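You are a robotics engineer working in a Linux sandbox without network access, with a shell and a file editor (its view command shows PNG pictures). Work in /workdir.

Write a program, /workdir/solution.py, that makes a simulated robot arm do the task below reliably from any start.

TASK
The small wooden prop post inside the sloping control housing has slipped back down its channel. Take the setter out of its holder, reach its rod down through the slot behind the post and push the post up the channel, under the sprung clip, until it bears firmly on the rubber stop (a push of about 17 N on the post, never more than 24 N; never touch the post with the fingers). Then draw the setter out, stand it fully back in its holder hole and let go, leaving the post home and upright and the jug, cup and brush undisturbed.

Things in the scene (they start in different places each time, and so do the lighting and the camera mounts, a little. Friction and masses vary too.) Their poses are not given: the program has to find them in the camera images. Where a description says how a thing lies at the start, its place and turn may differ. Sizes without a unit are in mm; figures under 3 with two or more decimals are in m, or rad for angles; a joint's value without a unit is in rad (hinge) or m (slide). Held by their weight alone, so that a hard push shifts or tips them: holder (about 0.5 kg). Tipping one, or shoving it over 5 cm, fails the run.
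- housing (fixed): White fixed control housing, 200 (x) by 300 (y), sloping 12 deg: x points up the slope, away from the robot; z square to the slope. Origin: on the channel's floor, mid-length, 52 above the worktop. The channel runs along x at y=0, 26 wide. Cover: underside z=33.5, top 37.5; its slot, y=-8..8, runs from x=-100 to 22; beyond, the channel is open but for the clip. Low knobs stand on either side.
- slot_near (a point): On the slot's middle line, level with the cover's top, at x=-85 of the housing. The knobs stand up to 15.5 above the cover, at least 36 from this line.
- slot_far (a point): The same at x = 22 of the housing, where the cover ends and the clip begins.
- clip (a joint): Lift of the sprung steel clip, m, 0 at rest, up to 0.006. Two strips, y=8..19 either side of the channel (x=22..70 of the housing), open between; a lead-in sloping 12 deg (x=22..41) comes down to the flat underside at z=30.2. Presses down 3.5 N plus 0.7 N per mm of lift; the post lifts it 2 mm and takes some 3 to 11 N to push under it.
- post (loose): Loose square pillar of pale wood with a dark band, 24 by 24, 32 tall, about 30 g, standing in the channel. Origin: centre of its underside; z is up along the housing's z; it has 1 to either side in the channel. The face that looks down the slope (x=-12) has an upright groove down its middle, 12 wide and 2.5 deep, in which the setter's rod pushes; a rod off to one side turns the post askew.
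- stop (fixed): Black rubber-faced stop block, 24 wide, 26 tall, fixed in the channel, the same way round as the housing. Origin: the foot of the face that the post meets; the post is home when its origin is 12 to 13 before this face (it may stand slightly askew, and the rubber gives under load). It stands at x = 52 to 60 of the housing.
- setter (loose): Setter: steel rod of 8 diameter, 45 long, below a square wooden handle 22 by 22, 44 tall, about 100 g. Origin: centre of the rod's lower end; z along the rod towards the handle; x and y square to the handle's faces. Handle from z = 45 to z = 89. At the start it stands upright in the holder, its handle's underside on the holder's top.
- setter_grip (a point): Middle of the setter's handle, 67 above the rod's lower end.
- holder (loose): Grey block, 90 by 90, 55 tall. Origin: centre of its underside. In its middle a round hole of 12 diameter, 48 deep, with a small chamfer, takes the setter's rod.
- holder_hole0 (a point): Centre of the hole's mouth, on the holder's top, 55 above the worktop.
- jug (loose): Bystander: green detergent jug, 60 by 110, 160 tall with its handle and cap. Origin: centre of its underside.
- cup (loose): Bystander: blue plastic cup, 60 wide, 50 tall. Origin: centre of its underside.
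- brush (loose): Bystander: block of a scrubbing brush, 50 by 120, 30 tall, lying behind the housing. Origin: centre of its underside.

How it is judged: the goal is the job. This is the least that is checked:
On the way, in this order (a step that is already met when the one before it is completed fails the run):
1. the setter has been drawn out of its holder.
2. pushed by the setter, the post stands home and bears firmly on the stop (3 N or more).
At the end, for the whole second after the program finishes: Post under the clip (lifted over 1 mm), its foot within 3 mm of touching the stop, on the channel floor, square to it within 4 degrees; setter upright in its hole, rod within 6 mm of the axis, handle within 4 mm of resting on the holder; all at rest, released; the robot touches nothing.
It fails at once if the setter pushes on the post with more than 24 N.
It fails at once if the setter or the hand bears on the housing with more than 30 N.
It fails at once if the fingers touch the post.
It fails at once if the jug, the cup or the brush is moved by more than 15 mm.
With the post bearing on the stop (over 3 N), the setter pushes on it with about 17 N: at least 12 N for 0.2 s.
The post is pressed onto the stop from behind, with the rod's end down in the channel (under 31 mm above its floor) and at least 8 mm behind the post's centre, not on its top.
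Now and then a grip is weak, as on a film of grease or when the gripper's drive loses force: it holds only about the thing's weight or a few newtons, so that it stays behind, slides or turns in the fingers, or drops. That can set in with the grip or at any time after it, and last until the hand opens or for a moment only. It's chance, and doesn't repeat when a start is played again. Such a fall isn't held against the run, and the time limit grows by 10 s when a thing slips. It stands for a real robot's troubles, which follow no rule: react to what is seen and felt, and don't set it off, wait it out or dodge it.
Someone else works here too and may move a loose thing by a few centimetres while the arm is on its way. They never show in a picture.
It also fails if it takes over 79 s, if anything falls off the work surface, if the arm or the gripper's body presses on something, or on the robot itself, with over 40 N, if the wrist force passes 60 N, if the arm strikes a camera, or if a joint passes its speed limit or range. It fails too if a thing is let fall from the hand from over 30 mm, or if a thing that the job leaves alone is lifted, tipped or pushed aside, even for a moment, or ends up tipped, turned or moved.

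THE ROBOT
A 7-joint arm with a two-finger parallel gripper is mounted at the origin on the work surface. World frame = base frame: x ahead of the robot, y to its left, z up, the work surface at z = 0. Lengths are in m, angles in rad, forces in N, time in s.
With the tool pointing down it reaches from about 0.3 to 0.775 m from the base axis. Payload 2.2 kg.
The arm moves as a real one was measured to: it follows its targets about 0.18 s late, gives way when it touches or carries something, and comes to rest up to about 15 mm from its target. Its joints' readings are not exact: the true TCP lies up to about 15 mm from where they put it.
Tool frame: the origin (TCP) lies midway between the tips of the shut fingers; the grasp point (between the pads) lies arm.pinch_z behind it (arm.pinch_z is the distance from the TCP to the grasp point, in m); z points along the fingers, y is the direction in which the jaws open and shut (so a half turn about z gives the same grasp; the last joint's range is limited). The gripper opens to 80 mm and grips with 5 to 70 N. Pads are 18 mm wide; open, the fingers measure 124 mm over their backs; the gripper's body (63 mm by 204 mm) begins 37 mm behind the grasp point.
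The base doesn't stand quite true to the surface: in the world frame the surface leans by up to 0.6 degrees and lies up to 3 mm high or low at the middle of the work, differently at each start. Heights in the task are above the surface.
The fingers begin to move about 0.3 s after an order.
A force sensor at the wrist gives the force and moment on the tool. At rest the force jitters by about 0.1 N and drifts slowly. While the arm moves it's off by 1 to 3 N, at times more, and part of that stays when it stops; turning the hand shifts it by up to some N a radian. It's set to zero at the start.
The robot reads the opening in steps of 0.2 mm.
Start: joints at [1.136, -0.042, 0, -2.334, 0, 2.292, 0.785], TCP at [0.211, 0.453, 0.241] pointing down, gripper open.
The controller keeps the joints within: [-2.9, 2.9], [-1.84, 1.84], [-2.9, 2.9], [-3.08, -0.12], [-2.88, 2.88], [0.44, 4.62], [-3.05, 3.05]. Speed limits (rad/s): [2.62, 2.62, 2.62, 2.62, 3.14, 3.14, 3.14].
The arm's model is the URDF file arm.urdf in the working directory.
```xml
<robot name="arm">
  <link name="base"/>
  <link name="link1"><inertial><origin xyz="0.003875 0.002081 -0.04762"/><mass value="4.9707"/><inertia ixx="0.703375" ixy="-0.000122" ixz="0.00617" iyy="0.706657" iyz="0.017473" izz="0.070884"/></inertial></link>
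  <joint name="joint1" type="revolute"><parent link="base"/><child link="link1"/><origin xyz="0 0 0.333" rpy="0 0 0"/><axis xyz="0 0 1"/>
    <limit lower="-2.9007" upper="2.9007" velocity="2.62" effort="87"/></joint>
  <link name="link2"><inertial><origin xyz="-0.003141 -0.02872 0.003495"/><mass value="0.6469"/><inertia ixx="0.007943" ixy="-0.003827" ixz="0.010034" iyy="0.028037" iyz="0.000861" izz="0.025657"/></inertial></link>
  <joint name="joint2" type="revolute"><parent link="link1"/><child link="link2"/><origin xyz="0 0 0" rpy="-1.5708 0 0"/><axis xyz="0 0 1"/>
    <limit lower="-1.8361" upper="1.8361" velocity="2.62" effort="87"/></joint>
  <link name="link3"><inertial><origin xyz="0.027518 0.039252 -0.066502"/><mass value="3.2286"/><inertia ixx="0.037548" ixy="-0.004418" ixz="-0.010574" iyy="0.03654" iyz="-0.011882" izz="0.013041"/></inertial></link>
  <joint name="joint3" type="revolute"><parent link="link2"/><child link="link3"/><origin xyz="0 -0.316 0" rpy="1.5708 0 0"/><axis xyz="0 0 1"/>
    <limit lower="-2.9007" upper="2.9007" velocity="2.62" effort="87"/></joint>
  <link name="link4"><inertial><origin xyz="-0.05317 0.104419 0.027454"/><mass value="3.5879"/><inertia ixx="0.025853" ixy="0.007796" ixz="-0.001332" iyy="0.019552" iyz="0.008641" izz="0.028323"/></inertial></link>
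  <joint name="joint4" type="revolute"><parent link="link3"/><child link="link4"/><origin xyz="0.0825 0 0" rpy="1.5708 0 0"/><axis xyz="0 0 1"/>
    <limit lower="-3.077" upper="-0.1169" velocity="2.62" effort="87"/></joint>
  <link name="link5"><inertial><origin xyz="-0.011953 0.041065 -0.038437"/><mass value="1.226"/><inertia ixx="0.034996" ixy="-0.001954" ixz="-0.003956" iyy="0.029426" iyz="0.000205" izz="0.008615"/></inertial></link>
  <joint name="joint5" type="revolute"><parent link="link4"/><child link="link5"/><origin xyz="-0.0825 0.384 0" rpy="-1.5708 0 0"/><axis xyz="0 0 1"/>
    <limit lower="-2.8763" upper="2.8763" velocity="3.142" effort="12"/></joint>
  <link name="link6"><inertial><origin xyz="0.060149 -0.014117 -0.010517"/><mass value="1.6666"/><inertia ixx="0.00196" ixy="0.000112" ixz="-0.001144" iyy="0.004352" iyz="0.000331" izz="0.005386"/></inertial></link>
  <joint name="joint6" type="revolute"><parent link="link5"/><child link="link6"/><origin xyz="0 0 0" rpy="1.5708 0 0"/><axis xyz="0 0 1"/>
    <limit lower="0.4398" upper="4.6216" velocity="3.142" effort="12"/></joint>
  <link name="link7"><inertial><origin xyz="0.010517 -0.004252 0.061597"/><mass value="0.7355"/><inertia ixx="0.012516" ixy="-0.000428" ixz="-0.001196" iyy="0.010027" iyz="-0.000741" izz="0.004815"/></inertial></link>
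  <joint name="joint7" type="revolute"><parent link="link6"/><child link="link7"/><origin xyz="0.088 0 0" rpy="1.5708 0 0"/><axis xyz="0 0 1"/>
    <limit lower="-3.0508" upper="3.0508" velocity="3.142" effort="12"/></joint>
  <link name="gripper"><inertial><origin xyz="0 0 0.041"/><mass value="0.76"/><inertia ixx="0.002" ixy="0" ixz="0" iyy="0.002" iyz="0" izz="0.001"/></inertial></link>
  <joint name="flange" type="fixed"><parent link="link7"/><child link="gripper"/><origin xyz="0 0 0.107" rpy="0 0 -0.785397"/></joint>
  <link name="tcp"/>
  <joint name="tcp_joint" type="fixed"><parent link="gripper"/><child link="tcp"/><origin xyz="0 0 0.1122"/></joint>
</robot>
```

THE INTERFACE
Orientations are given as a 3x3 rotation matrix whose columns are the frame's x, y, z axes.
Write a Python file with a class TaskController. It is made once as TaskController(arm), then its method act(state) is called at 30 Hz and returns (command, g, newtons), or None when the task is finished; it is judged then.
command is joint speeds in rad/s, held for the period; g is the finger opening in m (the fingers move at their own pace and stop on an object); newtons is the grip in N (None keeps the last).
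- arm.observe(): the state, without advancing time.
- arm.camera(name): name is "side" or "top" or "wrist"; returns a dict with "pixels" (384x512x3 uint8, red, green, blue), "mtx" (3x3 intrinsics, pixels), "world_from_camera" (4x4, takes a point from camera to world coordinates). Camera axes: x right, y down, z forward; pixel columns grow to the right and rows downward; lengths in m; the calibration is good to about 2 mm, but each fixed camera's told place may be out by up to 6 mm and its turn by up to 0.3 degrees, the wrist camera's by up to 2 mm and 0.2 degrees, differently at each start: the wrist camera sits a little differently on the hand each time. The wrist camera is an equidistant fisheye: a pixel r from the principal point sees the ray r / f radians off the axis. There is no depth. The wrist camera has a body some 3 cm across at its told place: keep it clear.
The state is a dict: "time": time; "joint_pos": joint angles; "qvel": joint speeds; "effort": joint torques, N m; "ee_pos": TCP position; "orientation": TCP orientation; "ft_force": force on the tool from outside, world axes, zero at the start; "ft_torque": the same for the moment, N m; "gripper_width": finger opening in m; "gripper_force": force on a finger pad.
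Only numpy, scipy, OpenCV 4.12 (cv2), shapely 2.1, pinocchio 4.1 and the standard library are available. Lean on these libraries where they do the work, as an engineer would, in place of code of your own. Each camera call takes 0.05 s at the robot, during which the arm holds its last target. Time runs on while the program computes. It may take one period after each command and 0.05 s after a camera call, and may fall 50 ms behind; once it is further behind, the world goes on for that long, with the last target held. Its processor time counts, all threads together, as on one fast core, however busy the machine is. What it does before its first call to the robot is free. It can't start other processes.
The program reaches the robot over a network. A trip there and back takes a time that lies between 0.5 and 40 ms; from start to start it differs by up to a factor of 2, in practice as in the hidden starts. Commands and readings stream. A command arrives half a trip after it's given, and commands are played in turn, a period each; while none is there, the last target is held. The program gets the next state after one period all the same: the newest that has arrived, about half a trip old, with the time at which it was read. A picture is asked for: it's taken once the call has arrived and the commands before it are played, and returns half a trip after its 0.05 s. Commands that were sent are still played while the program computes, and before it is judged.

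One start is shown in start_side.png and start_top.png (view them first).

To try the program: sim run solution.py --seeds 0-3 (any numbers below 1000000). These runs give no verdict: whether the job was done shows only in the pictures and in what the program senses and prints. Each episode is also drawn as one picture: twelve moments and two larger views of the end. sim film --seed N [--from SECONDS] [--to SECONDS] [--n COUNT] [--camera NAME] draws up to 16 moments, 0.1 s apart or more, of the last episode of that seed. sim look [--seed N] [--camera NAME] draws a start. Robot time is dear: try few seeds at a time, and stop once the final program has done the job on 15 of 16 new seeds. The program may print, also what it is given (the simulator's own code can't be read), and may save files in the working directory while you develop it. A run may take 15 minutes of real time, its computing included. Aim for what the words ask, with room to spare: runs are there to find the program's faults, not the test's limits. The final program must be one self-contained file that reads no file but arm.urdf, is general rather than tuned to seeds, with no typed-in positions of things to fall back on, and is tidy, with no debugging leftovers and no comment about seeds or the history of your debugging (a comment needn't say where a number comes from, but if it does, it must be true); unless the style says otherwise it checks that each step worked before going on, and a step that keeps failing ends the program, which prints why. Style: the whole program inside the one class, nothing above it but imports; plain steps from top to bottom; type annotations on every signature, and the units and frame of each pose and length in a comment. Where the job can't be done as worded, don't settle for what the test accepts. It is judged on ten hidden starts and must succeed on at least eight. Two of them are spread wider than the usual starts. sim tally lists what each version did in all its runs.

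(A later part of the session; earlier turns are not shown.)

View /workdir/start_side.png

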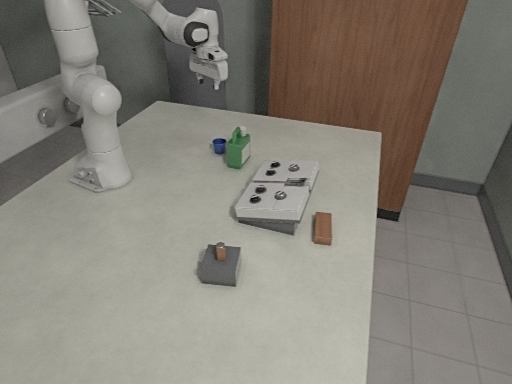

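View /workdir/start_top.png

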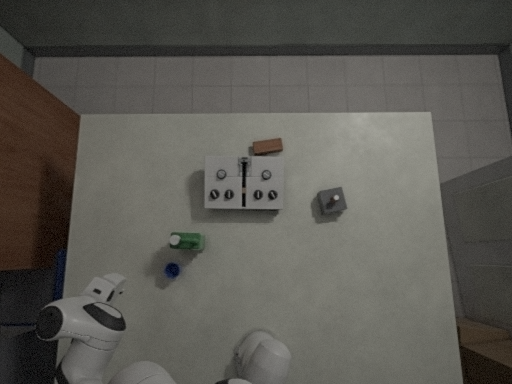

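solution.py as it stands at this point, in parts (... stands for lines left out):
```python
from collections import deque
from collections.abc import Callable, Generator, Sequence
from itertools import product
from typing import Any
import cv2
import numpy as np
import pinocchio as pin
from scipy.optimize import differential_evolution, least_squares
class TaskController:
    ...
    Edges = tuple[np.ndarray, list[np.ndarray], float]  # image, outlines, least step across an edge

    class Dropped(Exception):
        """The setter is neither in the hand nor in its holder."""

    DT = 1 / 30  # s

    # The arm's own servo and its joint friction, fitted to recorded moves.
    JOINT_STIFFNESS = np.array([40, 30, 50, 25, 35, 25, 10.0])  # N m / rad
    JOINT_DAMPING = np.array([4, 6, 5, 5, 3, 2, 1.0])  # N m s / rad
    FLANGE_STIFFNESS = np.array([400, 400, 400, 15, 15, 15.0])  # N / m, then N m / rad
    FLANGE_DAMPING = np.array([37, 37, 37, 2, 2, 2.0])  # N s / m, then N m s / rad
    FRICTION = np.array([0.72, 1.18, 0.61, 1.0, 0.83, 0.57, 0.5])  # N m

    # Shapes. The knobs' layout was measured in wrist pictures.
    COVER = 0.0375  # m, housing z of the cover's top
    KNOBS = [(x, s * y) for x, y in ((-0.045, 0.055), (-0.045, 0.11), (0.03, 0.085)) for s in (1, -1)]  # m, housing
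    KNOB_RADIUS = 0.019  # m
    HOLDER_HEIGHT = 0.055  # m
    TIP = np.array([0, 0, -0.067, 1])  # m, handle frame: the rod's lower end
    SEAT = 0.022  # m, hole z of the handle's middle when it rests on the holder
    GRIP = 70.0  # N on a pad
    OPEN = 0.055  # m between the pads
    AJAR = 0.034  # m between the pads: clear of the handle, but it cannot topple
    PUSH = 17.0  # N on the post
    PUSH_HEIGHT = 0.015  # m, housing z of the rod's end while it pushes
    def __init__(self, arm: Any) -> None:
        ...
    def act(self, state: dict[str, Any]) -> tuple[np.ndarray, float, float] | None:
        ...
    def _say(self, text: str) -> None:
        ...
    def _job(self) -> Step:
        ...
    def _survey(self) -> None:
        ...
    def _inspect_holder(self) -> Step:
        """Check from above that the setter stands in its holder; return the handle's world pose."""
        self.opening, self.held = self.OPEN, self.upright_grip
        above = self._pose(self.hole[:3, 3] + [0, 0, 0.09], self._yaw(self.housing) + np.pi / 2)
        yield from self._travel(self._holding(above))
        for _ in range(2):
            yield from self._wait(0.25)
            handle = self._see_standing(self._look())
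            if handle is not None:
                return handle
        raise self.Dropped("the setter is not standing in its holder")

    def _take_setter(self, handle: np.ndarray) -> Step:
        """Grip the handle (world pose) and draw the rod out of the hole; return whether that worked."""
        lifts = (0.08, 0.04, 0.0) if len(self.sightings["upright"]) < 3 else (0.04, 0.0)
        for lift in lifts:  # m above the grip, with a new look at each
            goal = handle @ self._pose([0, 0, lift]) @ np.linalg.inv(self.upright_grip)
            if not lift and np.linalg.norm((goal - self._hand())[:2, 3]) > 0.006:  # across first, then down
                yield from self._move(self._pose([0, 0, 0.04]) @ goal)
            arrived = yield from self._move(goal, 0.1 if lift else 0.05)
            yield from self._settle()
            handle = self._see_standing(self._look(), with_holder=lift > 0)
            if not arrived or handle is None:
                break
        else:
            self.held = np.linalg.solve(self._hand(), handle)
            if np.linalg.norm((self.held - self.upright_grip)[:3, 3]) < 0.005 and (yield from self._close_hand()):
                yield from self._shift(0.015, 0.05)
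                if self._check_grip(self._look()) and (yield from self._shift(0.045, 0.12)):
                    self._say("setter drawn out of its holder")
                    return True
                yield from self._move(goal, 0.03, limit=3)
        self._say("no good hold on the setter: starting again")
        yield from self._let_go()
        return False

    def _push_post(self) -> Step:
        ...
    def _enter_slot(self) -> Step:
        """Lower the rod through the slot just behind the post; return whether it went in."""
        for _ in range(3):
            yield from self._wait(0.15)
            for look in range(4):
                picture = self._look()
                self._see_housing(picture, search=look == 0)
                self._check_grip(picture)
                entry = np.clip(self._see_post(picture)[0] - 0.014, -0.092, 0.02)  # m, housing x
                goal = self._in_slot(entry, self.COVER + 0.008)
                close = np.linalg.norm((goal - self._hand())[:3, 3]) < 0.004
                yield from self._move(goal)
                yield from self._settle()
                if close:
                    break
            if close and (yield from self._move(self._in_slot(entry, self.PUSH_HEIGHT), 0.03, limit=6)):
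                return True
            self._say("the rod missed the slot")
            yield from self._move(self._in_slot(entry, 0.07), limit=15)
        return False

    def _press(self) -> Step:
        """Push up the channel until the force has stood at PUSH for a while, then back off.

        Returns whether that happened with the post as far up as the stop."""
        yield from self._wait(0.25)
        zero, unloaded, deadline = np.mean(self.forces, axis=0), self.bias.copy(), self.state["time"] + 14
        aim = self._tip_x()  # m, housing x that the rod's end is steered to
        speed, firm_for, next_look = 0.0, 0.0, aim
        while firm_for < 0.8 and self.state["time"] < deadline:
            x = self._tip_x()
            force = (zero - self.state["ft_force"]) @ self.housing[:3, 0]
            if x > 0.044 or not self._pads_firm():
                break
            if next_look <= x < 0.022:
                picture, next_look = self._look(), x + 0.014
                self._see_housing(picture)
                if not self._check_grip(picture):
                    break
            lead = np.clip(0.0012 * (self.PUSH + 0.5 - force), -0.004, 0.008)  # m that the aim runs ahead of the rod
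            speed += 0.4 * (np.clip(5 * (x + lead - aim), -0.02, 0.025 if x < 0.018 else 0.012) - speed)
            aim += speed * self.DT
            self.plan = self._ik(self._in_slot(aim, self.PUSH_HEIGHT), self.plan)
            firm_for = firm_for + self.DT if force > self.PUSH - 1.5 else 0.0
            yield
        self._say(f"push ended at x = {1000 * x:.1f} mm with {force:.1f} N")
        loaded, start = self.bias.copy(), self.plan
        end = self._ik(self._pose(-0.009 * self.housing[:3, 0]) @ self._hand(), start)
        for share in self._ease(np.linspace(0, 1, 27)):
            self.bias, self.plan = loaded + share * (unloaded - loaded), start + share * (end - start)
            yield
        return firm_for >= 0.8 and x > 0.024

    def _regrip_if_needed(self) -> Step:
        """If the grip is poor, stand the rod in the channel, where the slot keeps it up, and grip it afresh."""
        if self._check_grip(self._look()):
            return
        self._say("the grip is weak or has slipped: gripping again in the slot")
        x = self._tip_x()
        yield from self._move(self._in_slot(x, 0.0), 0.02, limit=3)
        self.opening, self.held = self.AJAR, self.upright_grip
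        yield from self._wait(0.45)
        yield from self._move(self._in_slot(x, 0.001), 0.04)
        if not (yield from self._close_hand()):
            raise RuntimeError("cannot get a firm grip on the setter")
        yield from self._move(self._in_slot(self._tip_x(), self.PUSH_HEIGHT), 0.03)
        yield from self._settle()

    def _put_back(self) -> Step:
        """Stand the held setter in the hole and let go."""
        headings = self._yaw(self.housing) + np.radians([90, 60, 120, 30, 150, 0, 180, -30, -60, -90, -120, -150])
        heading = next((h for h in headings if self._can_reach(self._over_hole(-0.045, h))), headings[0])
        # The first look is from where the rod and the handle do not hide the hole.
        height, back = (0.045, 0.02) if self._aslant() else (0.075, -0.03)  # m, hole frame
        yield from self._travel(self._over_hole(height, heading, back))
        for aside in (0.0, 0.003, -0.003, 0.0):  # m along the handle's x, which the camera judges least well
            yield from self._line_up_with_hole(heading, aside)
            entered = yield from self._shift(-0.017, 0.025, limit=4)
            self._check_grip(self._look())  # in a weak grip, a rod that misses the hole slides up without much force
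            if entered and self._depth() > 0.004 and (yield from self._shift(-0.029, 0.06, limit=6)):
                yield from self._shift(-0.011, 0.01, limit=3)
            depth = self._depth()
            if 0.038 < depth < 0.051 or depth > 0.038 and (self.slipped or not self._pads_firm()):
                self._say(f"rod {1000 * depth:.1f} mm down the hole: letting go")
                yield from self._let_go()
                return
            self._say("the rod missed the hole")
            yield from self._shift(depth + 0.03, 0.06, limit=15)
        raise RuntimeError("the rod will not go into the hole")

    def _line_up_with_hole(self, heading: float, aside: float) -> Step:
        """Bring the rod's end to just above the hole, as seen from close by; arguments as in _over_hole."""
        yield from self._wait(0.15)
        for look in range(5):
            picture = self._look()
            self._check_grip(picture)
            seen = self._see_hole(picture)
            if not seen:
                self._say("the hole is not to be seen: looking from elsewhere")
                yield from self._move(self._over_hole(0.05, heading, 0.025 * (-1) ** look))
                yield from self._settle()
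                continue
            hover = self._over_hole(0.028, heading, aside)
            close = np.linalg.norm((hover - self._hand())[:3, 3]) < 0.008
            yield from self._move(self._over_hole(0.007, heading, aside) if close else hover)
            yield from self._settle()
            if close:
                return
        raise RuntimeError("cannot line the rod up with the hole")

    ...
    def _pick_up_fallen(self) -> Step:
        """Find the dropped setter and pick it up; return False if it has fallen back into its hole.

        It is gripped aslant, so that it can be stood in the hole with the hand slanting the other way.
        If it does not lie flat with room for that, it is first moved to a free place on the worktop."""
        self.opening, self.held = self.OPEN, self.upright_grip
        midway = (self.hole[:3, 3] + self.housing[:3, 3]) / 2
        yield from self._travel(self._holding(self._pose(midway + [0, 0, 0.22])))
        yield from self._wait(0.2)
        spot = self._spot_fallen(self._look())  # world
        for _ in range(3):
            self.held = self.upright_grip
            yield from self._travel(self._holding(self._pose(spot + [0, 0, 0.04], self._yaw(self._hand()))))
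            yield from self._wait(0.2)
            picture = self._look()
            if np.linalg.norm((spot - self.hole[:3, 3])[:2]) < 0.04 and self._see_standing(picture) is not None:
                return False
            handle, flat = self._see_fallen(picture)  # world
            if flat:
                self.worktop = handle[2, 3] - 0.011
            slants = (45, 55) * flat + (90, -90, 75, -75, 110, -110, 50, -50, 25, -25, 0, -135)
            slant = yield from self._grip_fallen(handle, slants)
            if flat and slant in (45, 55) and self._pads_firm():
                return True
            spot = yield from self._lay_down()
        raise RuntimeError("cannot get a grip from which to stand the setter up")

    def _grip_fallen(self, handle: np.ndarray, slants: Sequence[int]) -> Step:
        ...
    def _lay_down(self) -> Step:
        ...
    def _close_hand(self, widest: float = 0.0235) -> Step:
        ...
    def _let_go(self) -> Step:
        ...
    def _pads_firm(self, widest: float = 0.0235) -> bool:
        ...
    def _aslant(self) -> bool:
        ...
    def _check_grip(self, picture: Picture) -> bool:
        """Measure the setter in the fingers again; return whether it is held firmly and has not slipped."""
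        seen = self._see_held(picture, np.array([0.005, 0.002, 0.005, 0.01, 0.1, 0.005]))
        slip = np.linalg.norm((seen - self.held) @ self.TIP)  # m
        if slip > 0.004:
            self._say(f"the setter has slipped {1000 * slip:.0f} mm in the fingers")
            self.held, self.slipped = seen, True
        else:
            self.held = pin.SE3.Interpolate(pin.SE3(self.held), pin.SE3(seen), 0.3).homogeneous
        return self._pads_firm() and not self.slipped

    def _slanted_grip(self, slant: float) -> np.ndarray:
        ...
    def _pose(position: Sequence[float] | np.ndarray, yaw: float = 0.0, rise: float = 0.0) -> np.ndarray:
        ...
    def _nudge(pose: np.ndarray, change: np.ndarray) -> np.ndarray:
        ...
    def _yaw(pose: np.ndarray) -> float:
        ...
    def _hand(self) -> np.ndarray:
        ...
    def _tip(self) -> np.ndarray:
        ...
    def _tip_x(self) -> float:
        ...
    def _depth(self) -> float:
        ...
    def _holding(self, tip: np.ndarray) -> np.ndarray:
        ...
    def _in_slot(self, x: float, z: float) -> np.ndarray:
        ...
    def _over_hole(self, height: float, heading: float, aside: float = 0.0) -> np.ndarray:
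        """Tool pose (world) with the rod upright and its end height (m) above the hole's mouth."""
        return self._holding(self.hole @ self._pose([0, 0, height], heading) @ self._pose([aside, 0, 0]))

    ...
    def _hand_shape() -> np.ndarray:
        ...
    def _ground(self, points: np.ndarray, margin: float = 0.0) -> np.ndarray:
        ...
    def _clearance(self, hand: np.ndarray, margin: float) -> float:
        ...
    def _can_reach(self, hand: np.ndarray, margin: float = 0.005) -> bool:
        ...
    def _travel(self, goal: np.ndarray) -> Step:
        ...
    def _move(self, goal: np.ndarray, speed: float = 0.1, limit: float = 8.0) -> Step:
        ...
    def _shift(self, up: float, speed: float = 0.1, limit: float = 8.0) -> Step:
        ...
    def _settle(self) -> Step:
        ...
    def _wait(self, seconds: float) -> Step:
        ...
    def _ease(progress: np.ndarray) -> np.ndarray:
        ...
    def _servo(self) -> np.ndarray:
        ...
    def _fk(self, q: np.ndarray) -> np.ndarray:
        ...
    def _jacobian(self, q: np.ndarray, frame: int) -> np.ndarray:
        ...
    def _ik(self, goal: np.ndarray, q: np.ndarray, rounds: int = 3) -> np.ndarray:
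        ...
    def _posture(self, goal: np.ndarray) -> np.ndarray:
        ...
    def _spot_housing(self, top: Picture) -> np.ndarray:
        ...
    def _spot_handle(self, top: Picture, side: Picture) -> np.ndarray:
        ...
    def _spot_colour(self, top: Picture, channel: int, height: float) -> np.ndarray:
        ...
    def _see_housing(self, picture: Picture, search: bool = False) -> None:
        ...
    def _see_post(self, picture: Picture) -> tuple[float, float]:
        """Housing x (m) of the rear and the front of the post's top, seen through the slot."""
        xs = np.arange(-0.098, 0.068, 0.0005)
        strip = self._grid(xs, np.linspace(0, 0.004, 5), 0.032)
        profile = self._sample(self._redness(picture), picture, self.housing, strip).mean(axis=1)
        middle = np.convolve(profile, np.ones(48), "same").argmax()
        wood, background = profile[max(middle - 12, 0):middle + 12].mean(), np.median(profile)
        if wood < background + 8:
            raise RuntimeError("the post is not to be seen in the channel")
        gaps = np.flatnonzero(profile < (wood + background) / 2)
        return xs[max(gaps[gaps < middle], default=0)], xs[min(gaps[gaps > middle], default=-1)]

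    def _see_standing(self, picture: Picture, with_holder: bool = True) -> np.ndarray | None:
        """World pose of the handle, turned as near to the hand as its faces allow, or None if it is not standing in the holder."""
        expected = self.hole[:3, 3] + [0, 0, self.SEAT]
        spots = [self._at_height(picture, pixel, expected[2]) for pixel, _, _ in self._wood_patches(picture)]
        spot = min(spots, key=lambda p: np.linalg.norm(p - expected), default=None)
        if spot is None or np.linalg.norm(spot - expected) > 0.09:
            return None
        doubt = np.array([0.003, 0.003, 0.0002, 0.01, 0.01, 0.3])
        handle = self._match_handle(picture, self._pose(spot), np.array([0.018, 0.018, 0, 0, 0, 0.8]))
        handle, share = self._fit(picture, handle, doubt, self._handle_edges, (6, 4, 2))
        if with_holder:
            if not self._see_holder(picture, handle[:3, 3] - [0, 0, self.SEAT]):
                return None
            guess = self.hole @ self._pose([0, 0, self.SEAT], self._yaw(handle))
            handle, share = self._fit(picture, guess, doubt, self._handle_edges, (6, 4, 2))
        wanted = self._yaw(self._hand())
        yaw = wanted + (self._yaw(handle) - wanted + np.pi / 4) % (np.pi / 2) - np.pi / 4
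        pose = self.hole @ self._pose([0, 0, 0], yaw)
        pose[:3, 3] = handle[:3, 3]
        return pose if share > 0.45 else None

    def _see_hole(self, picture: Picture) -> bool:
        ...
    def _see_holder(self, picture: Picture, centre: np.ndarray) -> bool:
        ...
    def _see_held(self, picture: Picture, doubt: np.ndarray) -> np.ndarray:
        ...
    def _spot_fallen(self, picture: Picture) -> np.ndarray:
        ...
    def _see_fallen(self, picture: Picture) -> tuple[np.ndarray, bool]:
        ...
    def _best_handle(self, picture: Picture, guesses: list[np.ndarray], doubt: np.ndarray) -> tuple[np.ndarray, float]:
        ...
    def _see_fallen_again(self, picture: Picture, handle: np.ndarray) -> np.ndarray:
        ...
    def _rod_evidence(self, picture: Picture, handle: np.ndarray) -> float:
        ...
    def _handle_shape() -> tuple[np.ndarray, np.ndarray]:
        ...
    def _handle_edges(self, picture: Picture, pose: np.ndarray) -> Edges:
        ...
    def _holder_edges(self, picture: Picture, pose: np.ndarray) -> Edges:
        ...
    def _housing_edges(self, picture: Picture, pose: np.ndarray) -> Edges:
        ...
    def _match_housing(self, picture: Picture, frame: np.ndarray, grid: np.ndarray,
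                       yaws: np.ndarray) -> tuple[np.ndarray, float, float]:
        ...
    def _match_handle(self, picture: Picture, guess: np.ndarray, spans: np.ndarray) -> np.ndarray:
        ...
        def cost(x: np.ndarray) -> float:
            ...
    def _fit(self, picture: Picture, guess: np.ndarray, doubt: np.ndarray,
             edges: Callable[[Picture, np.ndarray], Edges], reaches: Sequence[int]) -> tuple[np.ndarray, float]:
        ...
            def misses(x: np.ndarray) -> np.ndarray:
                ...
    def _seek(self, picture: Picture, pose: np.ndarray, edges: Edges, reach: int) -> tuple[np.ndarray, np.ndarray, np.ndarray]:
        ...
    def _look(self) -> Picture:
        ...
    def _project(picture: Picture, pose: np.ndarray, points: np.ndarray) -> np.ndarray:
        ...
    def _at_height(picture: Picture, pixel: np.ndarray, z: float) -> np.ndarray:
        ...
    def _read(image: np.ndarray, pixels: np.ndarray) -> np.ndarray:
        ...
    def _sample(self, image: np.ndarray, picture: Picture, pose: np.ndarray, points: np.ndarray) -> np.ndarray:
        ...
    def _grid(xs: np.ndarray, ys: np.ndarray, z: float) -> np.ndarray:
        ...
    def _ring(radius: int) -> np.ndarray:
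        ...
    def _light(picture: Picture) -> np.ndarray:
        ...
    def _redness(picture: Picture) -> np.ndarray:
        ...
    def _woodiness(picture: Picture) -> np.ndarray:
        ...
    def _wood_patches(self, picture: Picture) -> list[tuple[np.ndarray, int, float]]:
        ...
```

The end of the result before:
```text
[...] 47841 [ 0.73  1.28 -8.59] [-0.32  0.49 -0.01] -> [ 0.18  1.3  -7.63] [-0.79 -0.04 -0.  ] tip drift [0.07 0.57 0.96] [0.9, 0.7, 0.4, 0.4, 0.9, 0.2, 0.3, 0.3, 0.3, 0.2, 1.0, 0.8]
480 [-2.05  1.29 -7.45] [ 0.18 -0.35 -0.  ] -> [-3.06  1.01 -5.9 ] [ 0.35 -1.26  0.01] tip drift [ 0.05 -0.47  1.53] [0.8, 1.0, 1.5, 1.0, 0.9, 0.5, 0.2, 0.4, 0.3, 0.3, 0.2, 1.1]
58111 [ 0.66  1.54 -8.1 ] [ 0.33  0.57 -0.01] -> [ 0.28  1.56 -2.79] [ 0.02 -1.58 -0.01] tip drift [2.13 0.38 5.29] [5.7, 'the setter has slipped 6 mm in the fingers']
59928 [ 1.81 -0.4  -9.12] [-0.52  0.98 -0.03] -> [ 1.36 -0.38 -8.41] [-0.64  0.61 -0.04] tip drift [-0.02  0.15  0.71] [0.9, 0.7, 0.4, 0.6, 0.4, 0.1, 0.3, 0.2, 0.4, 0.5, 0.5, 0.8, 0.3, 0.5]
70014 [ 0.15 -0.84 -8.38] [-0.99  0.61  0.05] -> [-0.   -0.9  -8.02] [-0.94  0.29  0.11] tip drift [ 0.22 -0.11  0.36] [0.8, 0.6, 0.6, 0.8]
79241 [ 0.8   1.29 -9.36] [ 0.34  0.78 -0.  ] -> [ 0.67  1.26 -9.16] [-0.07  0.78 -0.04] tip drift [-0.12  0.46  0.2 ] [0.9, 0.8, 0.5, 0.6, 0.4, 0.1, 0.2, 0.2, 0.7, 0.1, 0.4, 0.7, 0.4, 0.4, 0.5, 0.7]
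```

```bash
cd /workdir && python3 - <<'E'
s=open('solution.py').read()
def rep(a,b):
    global s
    assert s.count(a)==1,(s.count(a),a)
    s=s.replace(a,b)
rep('''            if np.linalg.norm((self.held - self.upright_grip)[:3, 3]) < 0.005 and (yield from self._close_hand()):
                yield from self._shift(0.015, 0.05)
                if self._check_grip(self._look()) and (yield from self._shift(0.045, 0.12)):
                    self._say("setter drawn out of its holder")
                    return True
                yield from self._move(goal, 0.03, limit=3)
        self._say("no good hold on the setter: starting again")
        yield from self._let_go()
        return False
''','''            centred = np.linalg.norm((self.held - self.upright_grip)[:3, 3]) < 0.005
            if centred and (yield from self._close_hand()) and (yield from self._draw_out()):
                self._say("setter drawn out of its holder")
                return True
        self._say("no good hold on the setter: starting again")
        yield from self._let_go()
        return False

    def _draw_out(self) -> Step:
        """Lift the gripped setter out of the hole; if it slips or sticks, lower it again and return False."""
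        seated = self._fk(self.plan)  # tool in the world
        for up, check in ((0.015, True), (0.02, True), (0.025, False)):  # m; checked while the rod is in the hole
            if not (yield from self._shift(up, 0.07)) or check and not self._check_grip(self._look()):
                yield from self._move(seated, 0.03, limit=3)
                return False
        return True
''')
rep("if slip > 0.004:","if slip > 0.003:")
rep("# The arm's own servo and its joint friction, fitted to recorded moves.","# A model of the arm's own servo and of its joint friction.")
rep("# Shapes. The knobs' layout was measured in wrist pictures.","# Shapes of the housing, the holder and the setter.")
open('solution.py','w').write(s)
E
awk 'length>120{print FILENAME":"NR": "length": "$0}' solution.py; python3 -m pyflakes solution.py 2>&1 | head
python3 - <<'E'
import ast,re
s=open('/workdir/solution.py').read();t=ast.parse(s)
for n in ast.walk(t):
    if isinstance(n,ast.FunctionDef):
        if n.returns is None or any(a.annotation is None for a in n.args.args if a.arg!='self'): print('unannotated',n.name)
        if n.name not in('__init__','act') and len(re.findall(r'\b'+n.name+r'\b',s))<2: print('unused',n.name)
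for a in set(re.findall(r'self\.(\w+)',s))|set(re.findall(r'^    ([A-Z_]+) =',s,re.M)):
    if len(re.findall(r'\b'+a+r'\b',s))<2: print('once',a)
print([type(n).__name__ for n in t.body], s.count('\n'), s.count('lambda'))
E
```

```text
solution.py:127: 124:         self.bystanders = [(self._spot_colour(top, 1, 0.10), 0.085, 0.165), (self._spot_colour(top, 2, 0.04), 0.045, 0.055)]
solution.py:334: 122:         """Grip and lift the handle (world pose) with the first of the slants (degrees) that has room, and return that."""
solution.py:336: 121:         for lift, slant, face in product((0.004, 0.011), slants, np.radians(faces)):  # lift: m above the handle's middle
solution.py:380: 124:         """Close on the handle while it rests on something and measure how it sits; return whether the pads press firmly."""
solution.py:390: 129:             self._say(f"poor grip ({self.state['gripper_force']:.0f} N at {1000 * self.state['gripper_width']:.0f} mm): opening")
solution.py:478: 131:         fingers = [*product((-0.009, 0.009), (-0.03, -0.02, 0.02, 0.03), [0]), *product((-0.012, 0.012), (-0.043, 0.043), [-0.03])]
solution.py:524: 126:             if (tips[:, 2] - self._ground(tips, 0.025)).min() > 0.015 and all(self._clearance(h, 0.025) > 0.03 for h in path):
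solution.py:534: 121:         """Go straight to a tool pose (world) at speed (m/s); stop and return False if the force changes by limit (N)."""
solution.py:679: 131:         """World pose of the handle, turned as near to the hand as its faces allow, or None if it is not standing in the holder."""
solution.py:732: 121:         top = self._fit(picture, guess, np.array([0.002, 0.002, 0.003, 0.01, 0.01, 0.03]), self._holder_edges, (2, 2))[0]
solution.py:747: 125:             pose, share = self._fit(picture, self.held, doubt * [0.5, 1, 1, 1, 0.02, 0.2], self._handle_edges, (12, 8, 4, 2))
solution.py:781: 133:         lying = self._match_handle(picture, base @ self._pose([0, 0, 0], 0, np.pi / 2), np.array([0, 0.012, 0.012, np.pi / 2, 0, 0]))
solution.py:791: 121:         handle, share = self._best_handle(picture, [handle, *guesses], np.array([0.002, 0.002, 0.002, 0.05, 0.05, 0.05]))
solution.py:804: 130:         pose, share = self._fit(picture, guess, np.array([0.003, 0.003, 0.003, 0.03, 0.002, 0.01]), self._handle_edges, (6, 4, 2))
solution.py:811: 122:         points = np.linspace([0, 0, -0.063], [0, 0, -0.03], 12)[:, None] + np.linspace(-0.006, 0.006, 9)[:, None] * across
solution.py:904: 127:     def _seek(self, picture: Picture, pose: np.ndarray, edges: Edges, reach: int) -> tuple[np.ndarray, np.ndarray, np.ndarray]:
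['ImportFrom', 'ImportFrom', 'ImportFrom', 'ImportFrom', 'Import', 'Import', 'Import', 'ImportFrom', 'ClassDef'] 983 4
```

```bash
cd /workdir && cp solution.py /tmp/before.py && python3 - <<'E'
s=open('solution.py').read()
def rep(a,b):
    global s
    assert s.count(a)==1,(s.count(a),a)
    s=s.replace(a,b)
rep('''0.085, 0.165), (self._spot_colour(top, 2''','''0.085, 0.165),
                           (self._spot_colour(top, 2''')
rep('"""Grip and lift the handle (world pose) with the first of the slants (degrees) that has room, and return that."""','"""Grip and lift the handle (world pose) at the first of the slants (degrees) that has room; return it."""')
rep("# lift: m above the handle's middle","# lift: m above its middle")
rep('"""Close on the handle while it rests on something and measure how it sits; return whether the pads press firmly."""','"""Close on the resting handle and measure how it sits; return whether the pads press firmly."""')
rep('''            self._say(f"poor grip ({self.state['gripper_force']:.0f} N at {1000 * self.state['gripper_width']:.0f} mm): opening")
''','''            force, width = self.state["gripper_force"], self.state["gripper_width"]
            self._say(f"poor grip ({force:.0f} N at {1000 * width:.0f} mm): opening")
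''')
rep('''0.02, 0.03), [0]), *product(''','''0.02, 0.03), [0]),
                   *product(''')
rep('''            if (tips[:, 2] - self._ground(tips, 0.025)).min() > 0.015 and all(self._clearance(h, 0.025) > 0.03 for h in path):
''','''            rod_clear = (tips[:, 2] - self._ground(tips, 0.025)).min() > 0.015
            if rod_clear and all(self._clearance(hand, 0.025) > 0.03 for hand in path):
''')
rep('"""Go straight to a tool pose (world) at speed (m/s); stop and return False if the force changes by limit (N)."""','"""Go straight to a tool pose (world) at speed (m/s); stop and return False on a force over limit (N)."""')
rep('"""World pose of the handle, turned as near to the hand as its faces allow, or None if it is not standing in the holder."""','"""World pose of the handle, with the face nearest the hand\'s turn, or None if it is not in the holder."""')
rep('''        top = self._fit(picture, guess, np.array([0.002, 0.002, 0.003, 0.01, 0.01, 0.03]), self._holder_edges, (2, 2))[0]
''','''        doubt = np.array([0.002, 0.002, 0.003, 0.01, 0.01, 0.03])
        top = self._fit(picture, guess, doubt, self._holder_edges, (2, 2))[0]
''')
rep('''            pose, share = self._fit(picture, self.held, doubt * [0.5, 1, 1, 1, 0.02, 0.2], self._handle_edges, (12, 8, 4, 2))
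''','''            doubt = doubt * [0.5, 1, 1, 1, 0.02, 0.2]
            pose, share = self._fit(picture, self.held, doubt, self._handle_edges, (12, 8, 4, 2))
''')
rep('''0, np.pi / 2), np.array([0, 0.012, 0.012, np.pi / 2, 0, 0]))''','''0, np.pi / 2),
                                   np.array([0, 0.012, 0.012, np.pi / 2, 0, 0]))''')
rep('''        handle, share = self._best_handle(picture, [handle, *guesses], np.array([0.002, 0.002, 0.002, 0.05, 0.05, 0.05]))
''','''        handle, share = self._best_handle(picture, [handle, *guesses], np.repeat([0.002, 0.05], 3))
''')
rep('''        pose, share = self._fit(picture, guess, np.array([0.003, 0.003, 0.003, 0.03, 0.002, 0.01]), self._handle_edges, (6, 4, 2))
''','''        doubt = np.array([0.003, 0.003, 0.003, 0.03, 0.002, 0.01])
        pose, share = self._fit(picture, guess, doubt, self._handle_edges, (6, 4, 2))
''')
rep('''        points = np.linspace([0, 0, -0.063], [0, 0, -0.03], 12)[:, None] + np.linspace(-0.006, 0.006, 9)[:, None] * across
''','''        axis = np.linspace([0, 0, -0.063], [0, 0, -0.03], 12)  # m, handle frame
        points = axis[:, None] + np.linspace(-0.006, 0.006, 9)[:, None] * across
''')
rep('''edges: Edges, reach: int) -> tuple''','''edges: Edges,
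              reach: int) -> tuple''')
rep('''        goal = handle @ self._pose([0, 0, lift]) @ np.linalg.inv(self.upright_grip)
''','''        goal = handle @ self._pose([0, 0, lift]) @ np.linalg.inv(self.upright_grip)  # tool in the world
''')
rep('''        above = self._pose(self.hole[:3, 3] + [0, 0, 0.09], self._yaw(self.housing) + np.pi / 2)
''','''        above = self._pose(self.hole[:3, 3] + [0, 0, 0.09], self._yaw(self.housing) + np.pi / 2)  # tip frame, world
''')
rep('''                goal = self._in_slot(entry, self.COVER + 0.008)
''','''                goal = self._in_slot(entry, self.COVER + 0.008)  # tool in the world
''')
rep('''            hover = self._over_hole(0.028, heading, aside)
''','''            hover = self._over_hole(0.028, heading, aside)  # tool in the world
''')
rep('''            depth = self._depth()
''','''            depth = self._depth()  # m
''')
rep('''        x = self._tip_x()
        yield from self._move(self._in_slot(x, 0.0)''','''        x = self._tip_x()  # m, housing
        yield from self._move(self._in_slot(x, 0.0)''')
rep('''            x = self._tip_x()
            force = (zero - self.state["ft_force"]) @ self.housing[:3, 0]
''','''            x = self._tip_x()  # m, housing
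            force = (zero - self.state["ft_force"]) @ self.housing[:3, 0]  # N, up the channel
''')
rep('''        midway = (self.hole[:3, 3] + self.housing[:3, 3]) / 2
''','''        midway = (self.hole[:3, 3] + self.housing[:3, 3]) / 2  # m, world
''')
rep('''        spot = self._spot_fallen(self._look())  # world''','''        spot = self._spot_fallen(self._look())  # m, world''')
rep('''        """Tool pose (world) with the rod upright and its end height (m) above the hole's mouth."""''','''        """Tool pose (world) with the rod upright and its end height (m) above the hole's mouth.

        The handle is turned by heading (rad, about the hole's z) and moved aside (m) along its own x."""''')
rep('''        expected = self.hole[:3, 3] + [0, 0, self.SEAT]
''','''        expected = self.hole[:3, 3] + [0, 0, self.SEAT]  # m, world
''')
rep('''        xs = np.arange(-0.098, 0.068, 0.0005)
''','''        xs = np.arange(-0.098, 0.068, 0.0005)  # m, housing
''')
open('solution.py','w').write(s)
E
awk 'length>120{print NR": "length": "$0}' solution.py; sim run solution.py --seeds 100-103
```

```text
seed 100: ran (36.06 s, 0.07 s of it while the program computed)
  peaks (forces smoothed over 0.04 s; joint_speed as a share of its limit): {'wrist_N': 17.51, 'joint_speed': 0.32}
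  printed:
      9.4 s  setter drawn out of its holder
     21.5 s  push ended at x = 36.9 mm with 17.1 N
     23.9 s  the post's front is at x = 60.0 mm: home
     31.5 s  rod 46.0 mm down the hole: letting go
     34.7 s  done: the post is home and the setter stands in its holder
seed 101: ran (38.28 s)
  peaks (forces smoothed over 0.04 s; joint_speed as a share of its limit): {'wrist_N': 17.39, 'joint_speed': 0.42}
  printed:
      7.3 s  poor grip (8 N at 22 mm): opening
     11.2 s  setter drawn out of its holder
     23.4 s  push ended at x = 31.7 mm with 16.8 N
     25.8 s  the post's front is at x = 55.5 mm: home
     33.8 s  rod 44.5 mm down the hole: letting go
     36.9 s  done: the post is home and the setter stands in its holder
seed 102: ran (35.85 s, 0.07 s of it while the program computed)
  peaks (forces smoothed over 0.04 s; joint_speed as a share of its limit): {'wrist_N': 18.08, 'joint_speed': 0.32}
  printed:
      8.7 s  setter drawn out of its holder
     21.1 s  push ended at x = 34.4 mm with 16.9 N
     23.5 s  the post's front is at x = 58.5 mm: home
     31.4 s  rod 44.4 mm down the hole: letting go
     34.5 s  done: the post is home and the setter stands in its holder
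seed 103: ran (40.36 s)
  peaks (forces smoothed over 0.04 s; joint_speed as a share of its limit): {'wrist_N': 17.24, 'joint_speed': 0.49}
  printed:
      9.7 s  poor grip (5 N at 22 mm): opening
     13.6 s  setter drawn out of its holder
     25.7 s  push ended at x = 36.1 mm with 16.6 N
     28.1 s  the post's front is at x = 59.0 mm: home
     35.8 s  rod 39.7 mm down the hole: letting go
     39.0 s  done: the post is home and the setter stands in its holder
seed 100 drawn, picture: /workdir/pics/film_65_100.png
seed 101 drawn, picture: /workdir/pics/film_65_101.png
seed 102 drawn, picture: /workdir/pics/film_65_102.png
seed 103 drawn, picture: /workdir/pics/film_65_103.png
4 run
```

View /workdir/pics/film_65_103.png

```bash
cd /workdir && sim film --seed 103 --from 25 --to 40.3 --n 16 --camera wrist
```

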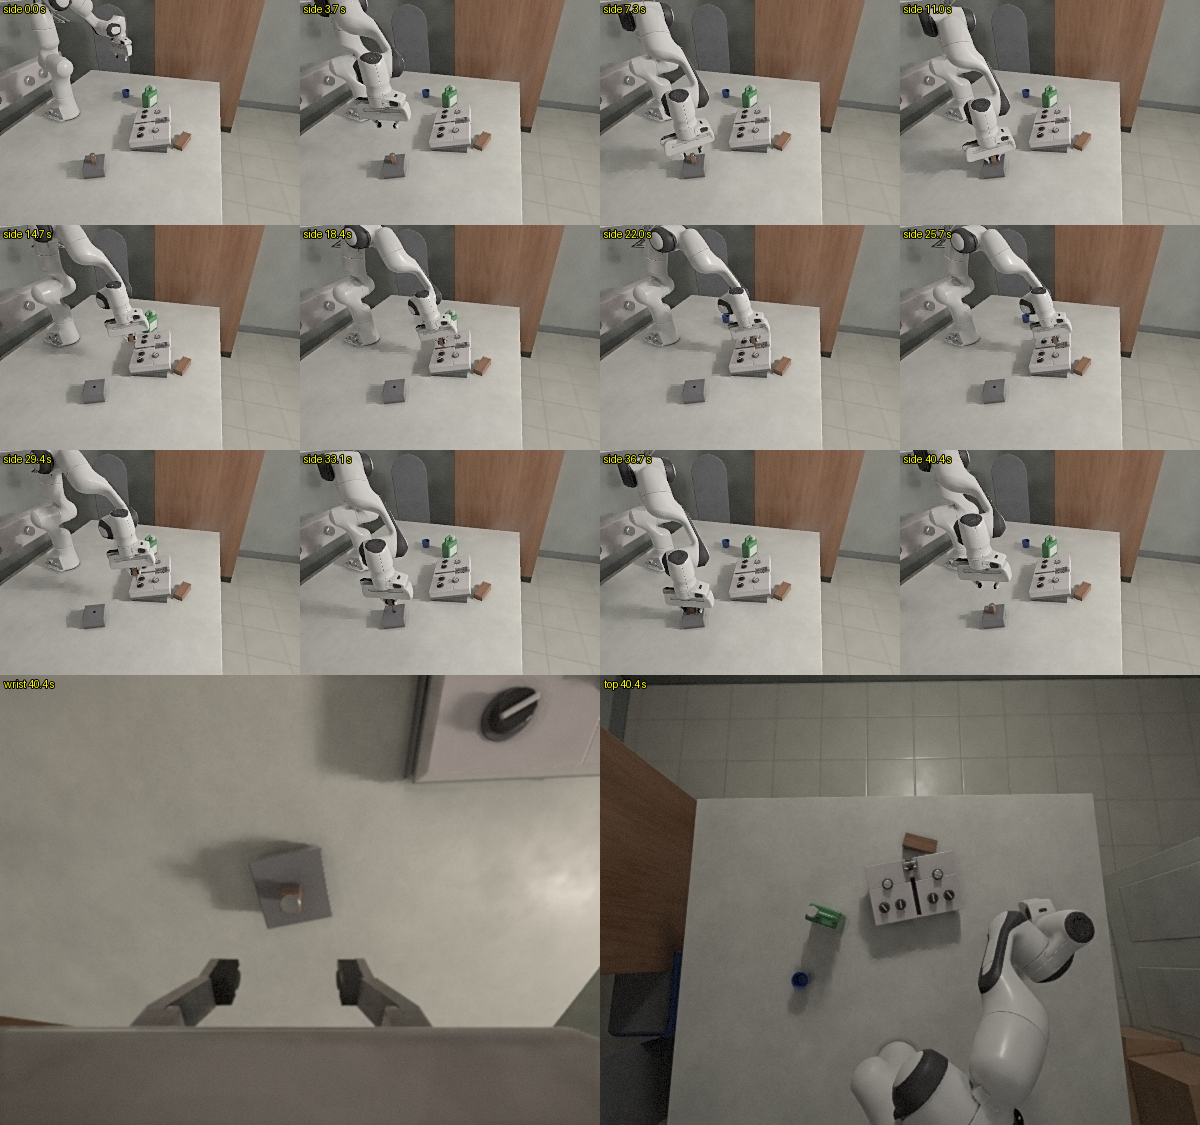

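```text
picture: /workdir/pics/part_2_103.png
```

View /workdir/pics/part_2_103.png

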